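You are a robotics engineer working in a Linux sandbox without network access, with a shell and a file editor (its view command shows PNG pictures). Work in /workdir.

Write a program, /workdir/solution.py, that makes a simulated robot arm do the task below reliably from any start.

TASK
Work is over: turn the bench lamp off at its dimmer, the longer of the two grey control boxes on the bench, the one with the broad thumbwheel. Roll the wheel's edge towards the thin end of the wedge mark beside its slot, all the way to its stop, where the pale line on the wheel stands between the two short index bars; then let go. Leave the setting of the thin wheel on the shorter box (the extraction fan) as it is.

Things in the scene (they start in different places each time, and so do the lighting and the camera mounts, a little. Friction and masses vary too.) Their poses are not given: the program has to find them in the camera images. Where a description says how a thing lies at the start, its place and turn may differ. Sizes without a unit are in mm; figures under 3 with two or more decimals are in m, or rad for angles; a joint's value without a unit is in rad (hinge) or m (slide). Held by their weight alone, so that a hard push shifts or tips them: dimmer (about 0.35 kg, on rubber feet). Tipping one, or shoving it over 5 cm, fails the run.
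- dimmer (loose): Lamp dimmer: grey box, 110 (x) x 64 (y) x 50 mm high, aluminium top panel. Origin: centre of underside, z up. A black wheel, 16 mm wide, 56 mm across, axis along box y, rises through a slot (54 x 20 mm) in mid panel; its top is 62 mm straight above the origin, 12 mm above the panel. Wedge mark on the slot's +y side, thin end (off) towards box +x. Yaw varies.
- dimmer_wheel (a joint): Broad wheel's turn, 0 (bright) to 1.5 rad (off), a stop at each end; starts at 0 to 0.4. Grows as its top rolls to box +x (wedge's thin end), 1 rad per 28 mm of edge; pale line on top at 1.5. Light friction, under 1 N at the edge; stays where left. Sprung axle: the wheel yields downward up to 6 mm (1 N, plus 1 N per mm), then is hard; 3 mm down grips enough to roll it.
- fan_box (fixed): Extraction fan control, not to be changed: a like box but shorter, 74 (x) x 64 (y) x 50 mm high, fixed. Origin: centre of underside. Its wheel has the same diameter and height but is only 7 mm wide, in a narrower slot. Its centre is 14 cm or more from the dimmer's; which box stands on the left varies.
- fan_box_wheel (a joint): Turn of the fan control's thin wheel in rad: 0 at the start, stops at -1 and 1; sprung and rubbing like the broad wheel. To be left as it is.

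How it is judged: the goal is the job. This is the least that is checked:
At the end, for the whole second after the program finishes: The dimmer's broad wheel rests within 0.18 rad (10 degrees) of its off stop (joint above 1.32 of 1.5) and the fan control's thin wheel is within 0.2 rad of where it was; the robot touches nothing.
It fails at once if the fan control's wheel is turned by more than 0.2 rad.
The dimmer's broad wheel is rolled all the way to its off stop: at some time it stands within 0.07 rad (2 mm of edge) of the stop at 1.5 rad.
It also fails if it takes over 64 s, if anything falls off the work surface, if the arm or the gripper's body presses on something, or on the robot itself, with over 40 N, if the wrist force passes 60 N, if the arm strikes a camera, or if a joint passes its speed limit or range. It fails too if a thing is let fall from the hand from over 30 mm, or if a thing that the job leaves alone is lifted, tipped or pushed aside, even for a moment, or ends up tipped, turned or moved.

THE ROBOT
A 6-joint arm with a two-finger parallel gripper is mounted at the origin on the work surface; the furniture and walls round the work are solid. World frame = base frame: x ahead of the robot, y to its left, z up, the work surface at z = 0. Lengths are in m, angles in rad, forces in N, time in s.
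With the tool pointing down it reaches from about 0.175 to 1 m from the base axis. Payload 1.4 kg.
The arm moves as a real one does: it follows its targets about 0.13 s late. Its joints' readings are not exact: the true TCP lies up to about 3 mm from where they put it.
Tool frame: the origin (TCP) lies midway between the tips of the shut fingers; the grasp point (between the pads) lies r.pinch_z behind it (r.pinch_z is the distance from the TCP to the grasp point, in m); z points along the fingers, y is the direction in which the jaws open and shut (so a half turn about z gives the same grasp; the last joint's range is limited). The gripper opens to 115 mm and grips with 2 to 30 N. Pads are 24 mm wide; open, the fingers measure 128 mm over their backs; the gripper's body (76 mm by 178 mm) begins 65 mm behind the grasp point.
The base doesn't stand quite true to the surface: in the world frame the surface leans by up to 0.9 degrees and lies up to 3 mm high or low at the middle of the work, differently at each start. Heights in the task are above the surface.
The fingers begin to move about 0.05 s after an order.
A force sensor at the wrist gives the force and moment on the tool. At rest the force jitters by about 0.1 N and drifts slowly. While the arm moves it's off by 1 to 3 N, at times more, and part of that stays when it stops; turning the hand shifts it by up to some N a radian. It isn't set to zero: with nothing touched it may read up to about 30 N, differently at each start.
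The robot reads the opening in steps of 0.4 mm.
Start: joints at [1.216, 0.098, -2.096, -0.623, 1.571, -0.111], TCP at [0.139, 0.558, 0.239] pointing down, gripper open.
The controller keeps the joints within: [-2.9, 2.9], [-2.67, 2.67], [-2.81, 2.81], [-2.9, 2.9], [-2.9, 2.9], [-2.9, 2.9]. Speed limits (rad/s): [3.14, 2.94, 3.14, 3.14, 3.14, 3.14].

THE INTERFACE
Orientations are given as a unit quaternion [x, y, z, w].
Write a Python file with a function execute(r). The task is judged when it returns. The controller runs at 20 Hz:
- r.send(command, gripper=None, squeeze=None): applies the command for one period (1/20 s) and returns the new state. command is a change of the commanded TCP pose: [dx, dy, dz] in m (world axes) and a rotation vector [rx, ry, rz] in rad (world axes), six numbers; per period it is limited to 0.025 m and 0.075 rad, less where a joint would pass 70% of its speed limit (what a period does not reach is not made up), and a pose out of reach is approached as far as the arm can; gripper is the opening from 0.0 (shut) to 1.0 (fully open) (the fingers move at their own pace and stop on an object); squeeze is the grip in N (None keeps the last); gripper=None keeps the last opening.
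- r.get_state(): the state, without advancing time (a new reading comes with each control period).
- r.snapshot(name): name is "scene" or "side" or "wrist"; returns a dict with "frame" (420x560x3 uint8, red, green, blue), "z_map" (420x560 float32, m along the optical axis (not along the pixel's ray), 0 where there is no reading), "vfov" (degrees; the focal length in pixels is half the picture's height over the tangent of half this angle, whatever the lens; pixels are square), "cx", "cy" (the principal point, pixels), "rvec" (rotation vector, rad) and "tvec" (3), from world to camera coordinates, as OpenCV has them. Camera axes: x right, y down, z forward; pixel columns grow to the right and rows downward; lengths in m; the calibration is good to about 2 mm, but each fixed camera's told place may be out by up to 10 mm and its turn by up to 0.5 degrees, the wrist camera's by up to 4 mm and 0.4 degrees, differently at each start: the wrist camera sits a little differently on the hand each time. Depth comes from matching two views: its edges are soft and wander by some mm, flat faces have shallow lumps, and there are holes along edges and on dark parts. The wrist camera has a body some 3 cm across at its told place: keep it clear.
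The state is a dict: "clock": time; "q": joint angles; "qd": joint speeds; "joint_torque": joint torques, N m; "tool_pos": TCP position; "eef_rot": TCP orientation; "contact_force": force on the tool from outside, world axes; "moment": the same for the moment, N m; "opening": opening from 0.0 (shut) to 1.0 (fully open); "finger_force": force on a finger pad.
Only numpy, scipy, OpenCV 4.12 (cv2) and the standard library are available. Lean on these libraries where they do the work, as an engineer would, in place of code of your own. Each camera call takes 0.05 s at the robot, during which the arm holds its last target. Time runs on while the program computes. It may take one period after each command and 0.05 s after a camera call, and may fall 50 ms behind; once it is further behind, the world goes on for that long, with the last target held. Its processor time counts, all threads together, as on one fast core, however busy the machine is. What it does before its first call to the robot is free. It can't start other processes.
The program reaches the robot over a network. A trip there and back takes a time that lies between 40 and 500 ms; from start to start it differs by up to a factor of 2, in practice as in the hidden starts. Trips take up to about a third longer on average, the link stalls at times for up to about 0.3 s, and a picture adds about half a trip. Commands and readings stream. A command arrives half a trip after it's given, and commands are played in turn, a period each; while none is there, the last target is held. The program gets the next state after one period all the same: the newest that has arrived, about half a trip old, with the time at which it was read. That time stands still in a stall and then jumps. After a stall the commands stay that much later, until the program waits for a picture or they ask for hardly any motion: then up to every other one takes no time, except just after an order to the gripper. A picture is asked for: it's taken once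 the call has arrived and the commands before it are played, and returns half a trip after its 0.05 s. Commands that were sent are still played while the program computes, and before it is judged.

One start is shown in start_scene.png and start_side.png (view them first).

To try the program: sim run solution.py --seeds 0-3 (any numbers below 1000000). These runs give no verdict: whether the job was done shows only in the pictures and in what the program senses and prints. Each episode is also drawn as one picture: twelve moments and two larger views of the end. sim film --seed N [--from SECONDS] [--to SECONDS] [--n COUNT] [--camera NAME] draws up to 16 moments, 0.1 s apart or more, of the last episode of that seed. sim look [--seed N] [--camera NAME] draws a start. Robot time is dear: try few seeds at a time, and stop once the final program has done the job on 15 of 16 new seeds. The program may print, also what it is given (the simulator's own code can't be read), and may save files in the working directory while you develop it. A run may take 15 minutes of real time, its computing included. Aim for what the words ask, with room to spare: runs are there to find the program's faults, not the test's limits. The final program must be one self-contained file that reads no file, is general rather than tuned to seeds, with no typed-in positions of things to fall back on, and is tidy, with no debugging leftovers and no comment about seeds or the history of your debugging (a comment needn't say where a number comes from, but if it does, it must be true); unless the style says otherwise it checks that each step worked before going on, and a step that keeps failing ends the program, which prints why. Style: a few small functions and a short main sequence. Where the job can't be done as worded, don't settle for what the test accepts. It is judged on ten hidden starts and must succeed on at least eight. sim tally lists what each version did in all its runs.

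View /workdir/start_scene.png

View /workdir/start_side.png

```bash
cd /workdir; ls -la; sim --help; sim run --help; sim look --help; sim film --help
```

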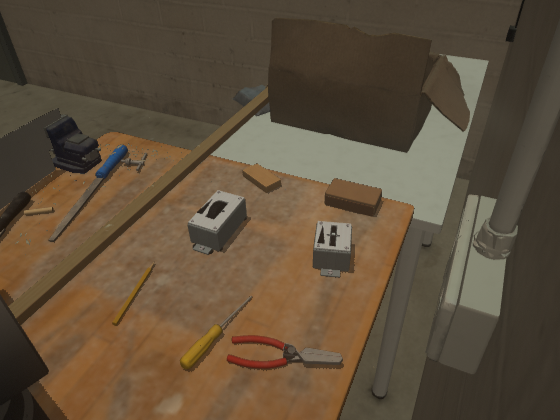

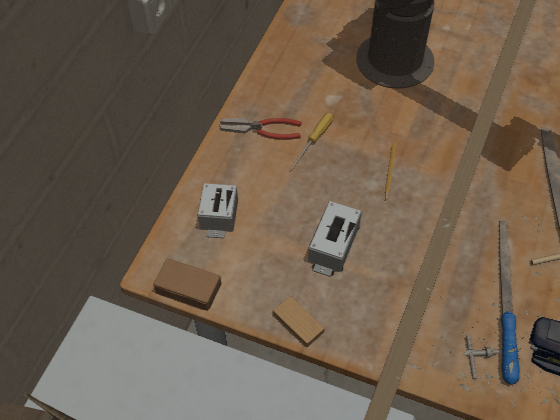

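```text
total 592
drwxr-xr-x  3 agent agent   4096 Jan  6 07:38 .
drwxr-xr-x 23 root  root    4096 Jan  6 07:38 ..
drwxr-xr-x  2 agent agent   4096 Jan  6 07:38 pics
-rw-r--r--  1 agent agent 264285 Jan  1  1970 start_scene.png
-rw-r--r--  1 agent agent 326078 Jan  1  1970 start_side.png
usage: sim [-h] {run,look,film,tally} ...

positional arguments:
  {run,look,film,tally}

options:
  -h, --help            show this help message and exit
usage: sim run [-h] [--seeds SEEDS] [--film] program

positional arguments:
  program

options:
  -h, --help     show this help message and exit
  --seeds SEEDS
  --film
usage: sim look [-h] [--seed SEED] [--camera CAMERA]

options:
  -h, --help       show this help message and exit
  --seed SEED
  --camera CAMERA
usage: sim film [-h] [--seed SEED] [--from START] [--to STOP] [--n N]
                [--camera CAMERA]

options:
  -h, --help       show this help message and exit
  --seed SEED
  --from START
  --to STOP
  --n N
  --camera CAMERA
```

```bash
cd /workdir; for s in 1 2 3; do sim look --seed $s; done; sim look --seed 1 --camera wrist; ls pics; nproc; python3 -c "import matplotlib; print(1)"
```

```text
picture: /workdir/pics/look_1.png
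picture: /workdir/pics/look_2.png
picture: /workdir/pics/look_3.png
picture: /workdir/pics/look_4.png
look_1.png
look_2.png
look_3.png
look_4.png
4
Traceback (most recent call last):
  File "<string>", line 1, in <module>
    import matplotlib; print(1)
    ^^^^^^^^^^^^^^^^^
ModuleNotFoundError: No module named 'matplotlib'
```

View /workdir/pics/look_1.png

View /workdir/pics/look_2.png

View /workdir/pics/look_3.png

View /workdir/pics/look_4.png

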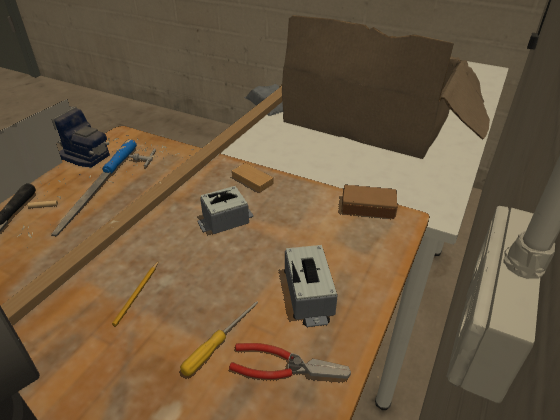

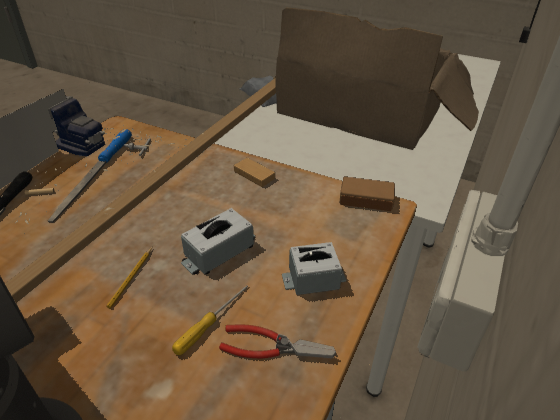

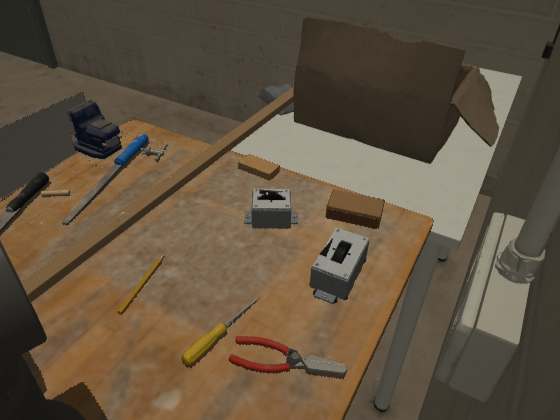

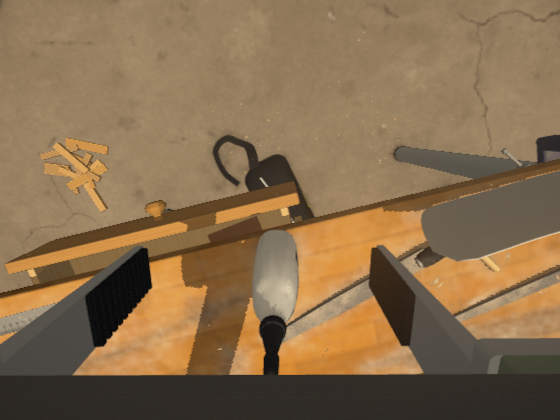

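```bash
cd /workdir; mkdir -p dev; cat > dev/grab.py <<'E'
import numpy as np, pickle, time
def execute(r):
    s=r.get_state(); print(s, r.pinch_z, [a for a in dir(r) if not a.startswith('_')])
    d={n:r.snapshot(n) for n in ('scene','side','wrist')}
    d['state']=r.get_state()
    for n in ('scene','side','wrist'):
        print(n,{k:v for k,v in d[n].items() if k not in('frame','z_map')})
    print(d['state']['clock'])
    pickle.dump(d,open('/workdir/dev/g_%d.pkl'%int(abs(s['contact_force'][0])*1e4),'wb'))
E
sim run dev/grab.py --seeds 0-3; ls dev
```

```text
seed 0: ran (3.0 s)
  peaks (forces smoothed over 0.04 s; joint_speed as a share of its limit): {'wrist_N': 0.02, 'joint_speed': 0.0}
  printed:
    {'clock': 0.0, 'q': array([ 1.21559904,  0.09859374, -2.09572095, -0.62243177,  1.57080246,
           -0.11140387]), 'qd': array([ 0.00026073, -0.00029208, -0.00040181, -0.00049996, -0.00051276,
            0.00014239]), 'joint_torque': array([-8.21179833e-03, -1.78651618e+01,  1.51687035e+01, -2.28276340e+00,
           -5.58798908e-03,  1.51287526e-03]), 'tool_pos': array([0.13876218, 0.55789364, 0.23805295]), 'eef_rot': array([ 7.87840475e-01,  6.15879120e-01, -4.64183257e-04,  2.82333208e-04]), 'contact_force': array([  8.424249  ,  16.30845941, -27.3241355 ]), 'moment': array([ 0.42104268, -0.51474511, -0.17584316]), 'finger_force': 0.0, 'opening': 0.999218071242398} 0.0115 ['Unreachable', 'get_state', 'pinch_z', 'send', 'snapshot']
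    scene {'vfov': 48.86509354392861, 'cx': 277.47019208126596, 'cy': 204.66271243673455, 'rvec': array([ 1.9492099 , -1.23979904,  0.54749986]), 'tvec': array([-0.29426668,  0.32214188,  0.53861286])}
    side {'vfov': 31.395209226653055, 'cx': 276.7152122560066, 'cy': 213.4970469722477, 'rvec': array([ 1.53380717,  2.26144725, -0.67345755]), 'tvec': array([ 0.25898691, -0.34896218,  1.61372939])}
    wrist {'vfov': 68.5320560402361, 'cx': 282.9427319156631, 'cy': 209.30923045652716, 'rvec': array([-2.86051085,  0.35018203,  0.04686132]), 'tvec': array([-0.00931149,  0.52081614,  0.54198327])}
    1.4833
seed 1: ran (2.94 s)
  peaks (forces smoothed over 0.04 s; joint_speed as a share of its limit): {'wrist_N': 0.03, 'joint_speed': 0.0}
  printed:
    {'clock': 0.0, 'q': array([ 1.21560787,  0.0985824 , -2.09572344, -0.62243374,  1.57080627,
           -0.11139877]), 'qd': array([ 5.20068308e-05,  4.30466229e-04, -5.40364826e-04,  5.94643895e-04,
            9.87318868e-04,  5.67052738e-04]), 'joint_torque': array([-2.38991246e-01, -1.75239175e+01,  1.52892479e+01, -2.29058656e+00,
           -7.48583084e-03,  3.38920370e-03]), 'tool_pos': array([0.13875639, 0.55789485, 0.23805844]), 'eef_rot': array([ 7.87839333e-01,  6.15880586e-01, -4.60578929e-04,  2.77878481e-04]), 'contact_force': array([  2.46093842, -15.46387318,  -7.0436461 ]), 'moment': array([-0.16424216,  0.05710765, -0.16055142]), 'finger_force': 0.0, 'opening': 0.999218071242398} 0.0115 ['Unreachable', 'get_state', 'pinch_z', 'send', 'snapshot']
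    scene {'vfov': 48.86509354392861, 'cx': 277.47019208126596, 'cy': 204.66271243673455, 'rvec': array([ 1.97421486, -1.21324302,  0.56526676]), 'tvec': array([-0.29512062,  0.33665339,  0.51617303])}
    side {'vfov': 31.395209226653055, 'cx': 276.7152122560066, 'cy': 213.4970469722477, 'rvec': array([ 1.52806254,  2.25976614, -0.69250803]), 'tvec': array([ 0.26995165, -0.35391575,  1.64369178])}
    wrist {'vfov': 68.5320560402361, 'cx': 282.9427319156631, 'cy': 209.30923045652716, 'rvec': array([-2.86052552,  0.3501739 ,  0.04685994]), 'tvec': array([-0.00931529,  0.52081949,  0.54198398])}
    1.4667
seed 2: ran (2.87 s)
  peaks (forces smoothed over 0.04 s; joint_speed as a share of its limit): {'wrist_N': 0.02, 'joint_speed': 0.0}
  printed:
    {'clock': 0.0, 'q': array([ 1.21560157,  0.09859858, -2.09572227, -0.62243331,  1.57080026,
           -0.11139745]), 'qd': array([-2.05390358e-04, -4.07771972e-04,  7.87664354e-04, -4.91194935e-05,
            9.07162576e-04, -7.72767434e-04]), 'joint_torque': array([ 4.49555497e-02, -1.79526985e+01,  1.51410817e+01, -2.28031940e+00,
           -3.82868262e-03, -2.77005068e-03]), 'tool_pos': array([0.13876104, 0.55789338, 0.23804974]), 'eef_rot': array([ 7.87841674e-01,  6.15877584e-01, -4.65574987e-04,  2.84485032e-04]), 'contact_force': array([ -0.62881283,  -5.9613147 , -23.4266244 ]), 'moment': array([ 0.16854596,  0.33483968, -0.08755355]), 'finger_force': 0.0, 'opening': 0.999218071242398} 0.0115 ['Unreachable', 'get_state', 'pinch_z', 'send', 'snapshot']
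    scene {'vfov': 48.86509354392861, 'cx': 277.47019208126596, 'cy': 204.66271243673455, 'rvec': array([ 1.96975594, -1.21167675,  0.56904563]), 'tvec': array([-0.3015452 ,  0.30928256,  0.54067056])}
    side {'vfov': 31.395209226653055, 'cx': 276.7152122560066, 'cy': 213.4970469722477, 'rvec': array([ 1.58388932,  2.2430516 , -0.64366045]), 'tvec': array([ 0.22638554, -0.39868527,  1.63566396])}
    wrist {'vfov': 68.5320560402361, 'cx': 282.9427319156631, 'cy': 209.30923045652716, 'rvec': array([-2.86050865,  0.35018485,  0.04686119]), 'tvec': array([-0.00932444,  0.5208171 ,  0.54198428])}
    1.4
seed 3: ran (3.41 s)
  peaks (forces smoothed over 0.04 s; joint_speed as a share of its limit): {'wrist_N': 0.04, 'joint_speed': 0.0}
  printed:
    {'clock': 0.0, 'q': array([ 1.21559242,  0.0985968 , -2.09572411, -0.62243556,  1.57079978,
           -0.11140032]), 'qd': array([-0.00050786,  0.00042974,  0.00014458,  0.00051785, -0.00021783,
           -0.00062682]), 'joint_torque': array([ 2.74236328e-01, -1.79190703e+01,  1.51526404e+01, -2.27604332e+00,
            7.78056873e-03, -4.16303359e-04]), 'tool_pos': array([0.13876613, 0.55789177, 0.23805016]), 'eef_rot': array([ 7.87843609e-01,  6.15875111e-01, -4.64519985e-04,  2.84113016e-04]), 'contact_force': array([ 7.67231002, -0.07080128,  0.63846232]), 'moment': array([-0.00784002, -0.0981682 , -0.04885073]), 'finger_force': 0.0, 'opening': 0.999218071242398} 0.0115 ['Unreachable', 'get_state', 'pinch_z', 'send', 'snapshot']
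    scene {'vfov': 48.86509354392861, 'cx': 277.47019208126596, 'cy': 204.66271243673455, 'rvec': array([ 1.99579308, -1.14419904,  0.59226988]), 'tvec': array([-0.29971135,  0.30617422,  0.529331  ])}
    side {'vfov': 31.395209226653055, 'cx': 276.7152122560066, 'cy': 213.4970469722477, 'rvec': array([ 1.55484722,  2.28697384, -0.62904022]), 'tvec': array([ 0.24340255, -0.39302802,  1.60829292])}
    wrist {'vfov': 68.5320560402361, 'cx': 282.9427319156631, 'cy': 209.30923045652716, 'rvec': array([-2.86050999,  0.35019654,  0.04685416]), 'tvec': array([-0.009318 ,  0.5208166,  0.5419822])}
    1.9083
4 run
g_24609.pkl
g_6288.pkl
g_76723.pkl
g_84242.pkl
grab.py
```

```bash
cd /workdir; cat > dev/v.py <<'E'
import numpy as np, pickle, glob, cv2
from scipy.spatial.transform import Rotation as Rot
def cloud(s):
    z=s['z_map'];h,w=z.shape;f=h/2/np.tan(np.radians(s['vfov'])/2)
    u,v=np.meshgrid(np.arange(w),np.arange(h))
    P=np.dstack([(u-s['cx'])/f*z,(v-s['cy'])/f*z,z])
    R=cv2.Rodrigues(s['rvec'])[0]
    return (P-s['tvec'])@R
rows=[]
for fn in sorted(glob.glob('dev/g_*.pkl')):
    d=pickle.load(open(fn,'rb'));row=[]
    for n in('scene','side','wrist'):
        s=d[n];P=cloud(s);R=cv2.Rodrigues(s['rvec'])[0];c=-R.T@s['tvec']
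        print(n,c)
        if n=='wrist':
            T=Rot.from_quat(d['state']['eef_rot']).as_matrix()
            print(T.T@(c-d['state']['tool_pos']),'\n',T.T@R.T,'\n',T)
        im=cv2.applyColorMap(np.clip((P[...,2]+.02)/.1*255,0,255).astype(np.uint8),cv2.COLORMAP_JET);im[s['z_map']==0]=0
        row.append(im)
    rows.append(np.hstack(row))
cv2.imwrite('dev/o.png',np.vstack(rows[:3]))
E
python3 dev/v.py
```

View /workdir/dev/o.png

```text
scene [-0.03043187 -0.35398013  0.58364223]
side [1.22472123 0.20407577 1.1654458 ]
wrist [0.16444956 0.62186878 0.38900118]
[ 0.06811672  0.00947079 -0.15100379] 
 [[ 9.49504186e-05 -9.66311806e-01 -2.57374213e-01]
 [ 9.99999894e-01  2.07688953e-04 -4.10848771e-04]
 [ 4.50461799e-04 -2.57374147e-01  9.66311723e-01]] 
 [[ 2.41381999e-01  9.70430106e-01 -3.74845547e-04]
 [ 9.70429613e-01 -2.41382258e-01 -9.86054242e-04]
 [-1.04737779e-03 -1.25745475e-04 -9.99999444e-01]]
scene [-0.06301569 -0.37711613  0.57682086]
side [1.21327551 0.18832697 1.17392182]
wrist [0.16446398 0.62186898 0.3889922 ]
[ 0.06811795  0.00947876 -0.15100559] 
 [[ 9.31639188e-05 -9.66311976e-01 -2.57373573e-01]
 [ 9.99999895e-01  2.05622910e-04 -4.10034215e-04]
 [ 4.49142876e-04 -2.57373508e-01  9.66311894e-01]] 
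 [[ 2.41388699e-01  9.70428438e-01 -3.78052258e-04]
 [ 9.70427929e-01 -2.41388963e-01 -1.00180790e-03]
 [-1.06344051e-03 -1.25047364e-04 -9.99999427e-01]]
scene [-0.05926536 -0.36101174  0.57438575]
side [1.17456909 0.19479504 1.17590999]
wrist [0.1644596  0.62186766 0.38899244]
[ 0.06811538  0.00946945 -0.15100403] 
 [[ 9.50342959e-05 -9.66312015e-01 -2.57373426e-01]
 [ 9.99999894e-01  2.07711887e-04 -4.10610403e-04]
 [ 4.50237285e-04 -2.57373360e-01  9.66311932e-01]] 
 [[ 2.41397529e-01  9.70426244e-01 -3.70924787e-04]
 [ 9.70425736e-01 -2.41397785e-01 -1.00042392e-03]
 [-1.06037805e-03 -1.18455097e-04 -9.99999431e-01]]
scene [-0.05538708 -0.37884382  0.57782499]
side [1.19278918 0.18890002 1.15522383]
wrist [0.1644499  0.62187055 0.38899265]
[ 0.06811711  0.0094665  -0.15100389] 
 [[ 9.20044858e-05 -9.66312186e-01 -2.57372787e-01]
 [ 9.99999894e-01  2.04914781e-04 -4.11881829e-04]
 [ 4.50745919e-04 -2.57372722e-01  9.66312102e-01]] 
 [[ 2.41385581e-01  9.70429214e-01 -3.76804099e-04]
 [ 9.70428706e-01 -2.41385843e-01 -1.00108209e-03]
 [-1.06243448e-03 -1.24014732e-04 -9.99999428e-01]]
```

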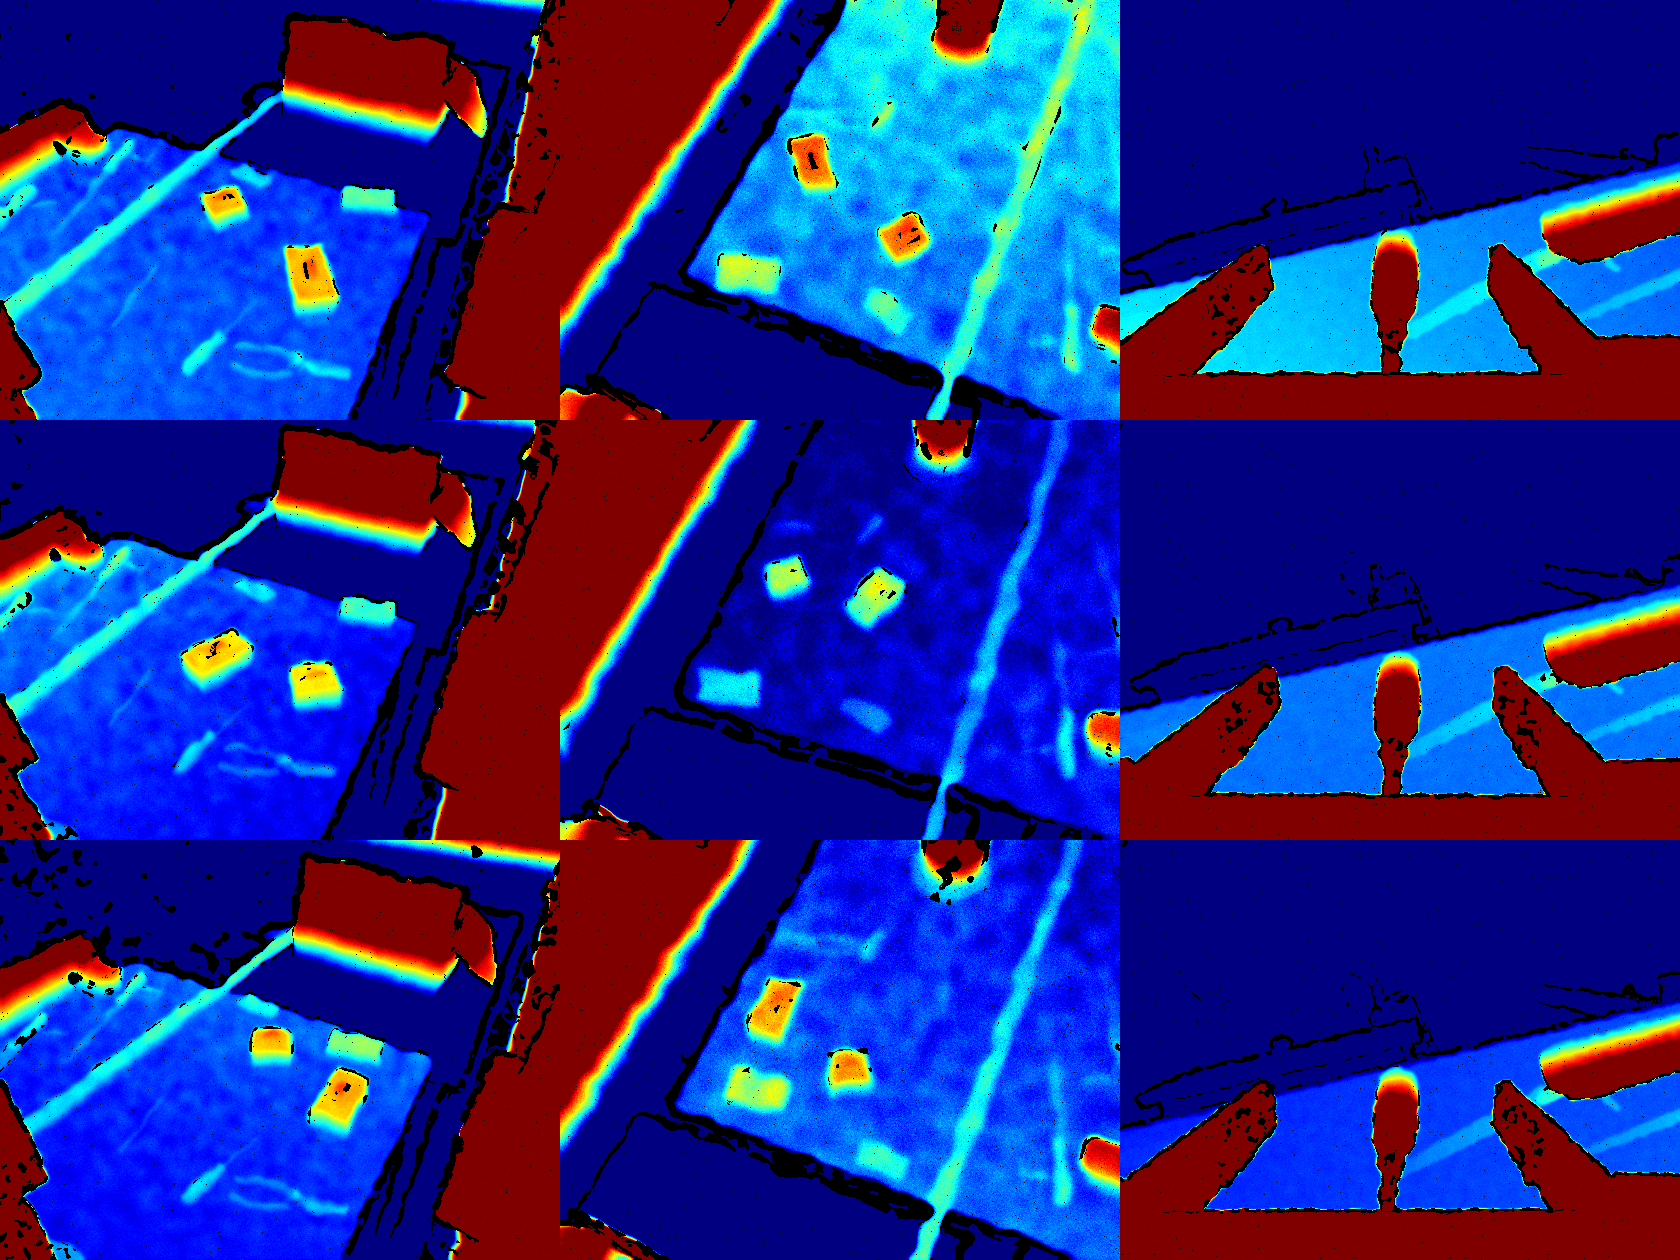

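```bash
cd /workdir; cat > dev/v2.py <<'E'
exec(open('dev/v.py').read().split('rows=[]')[0])
rows=[]
for fn in sorted(glob.glob('dev/g_*.pkl'))[:2]:
    d=pickle.load(open(fn,'rb'))
    H=np.full((700,700),-1.);C=np.zeros((700,700,3),np.uint8)
    for n in('side','scene','wrist'):
        s=d[n];P=cloud(s)[s['z_map']>0];c=s['frame'][s['z_map']>0]
        i=((1.1-P[:,0])/.002).astype(int);j=((.8-P[:,1])/.002).astype(int)
        ok=(i>=0)&(i<700)&(j>=0)&(j<700);o=np.argsort(P[ok,2])
        i,j,z,c=i[ok][o],j[ok][o],P[ok,2][o],c[ok][o]
        m=z>H[i,j];H[i[m],j[m]]=z[m];C[i[m],j[m]]=c[m][:,::-1]
    im=cv2.applyColorMap(np.clip(H/.4*255,0,255).astype(np.uint8),cv2.COLORMAP_JET);im[H<-.1]=0
    for k in range(0,700,50):
        cv2.putText(im,'%.1f'%(1.1-k*.002),(0,k),0,.4,(255,255,255));cv2.putText(im,'%.1f'%(.8-k*.002),(k,690),0,.4,(255,255,255))
    rows.append(np.hstack([im,C]))
cv2.imwrite('dev/o.png',np.vstack(rows))
E
python3 dev/v2.py
```

View /workdir/dev/o.png

```bash
cd /workdir; ls -R pics run | head -30
```

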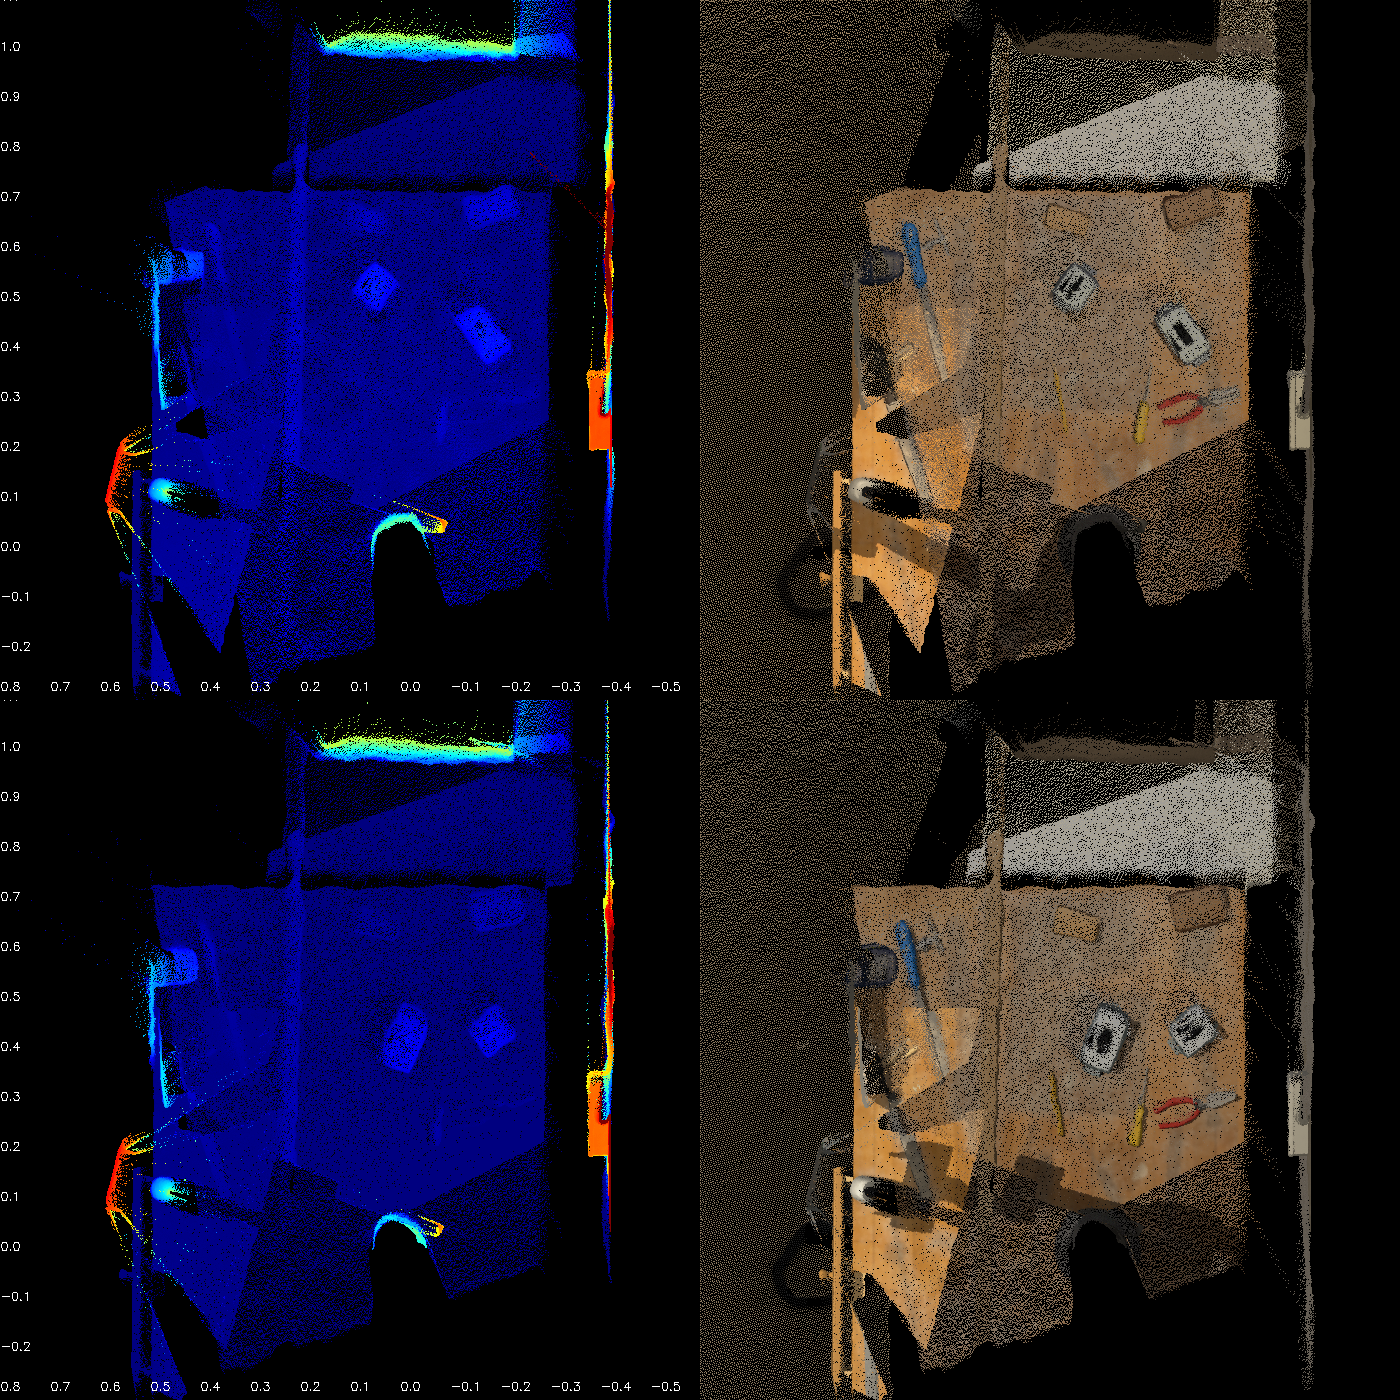

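```text
pics:
look_1.png
look_2.png
look_3.png
look_4.png
ls: cannot access 'run': No such file or directory
```

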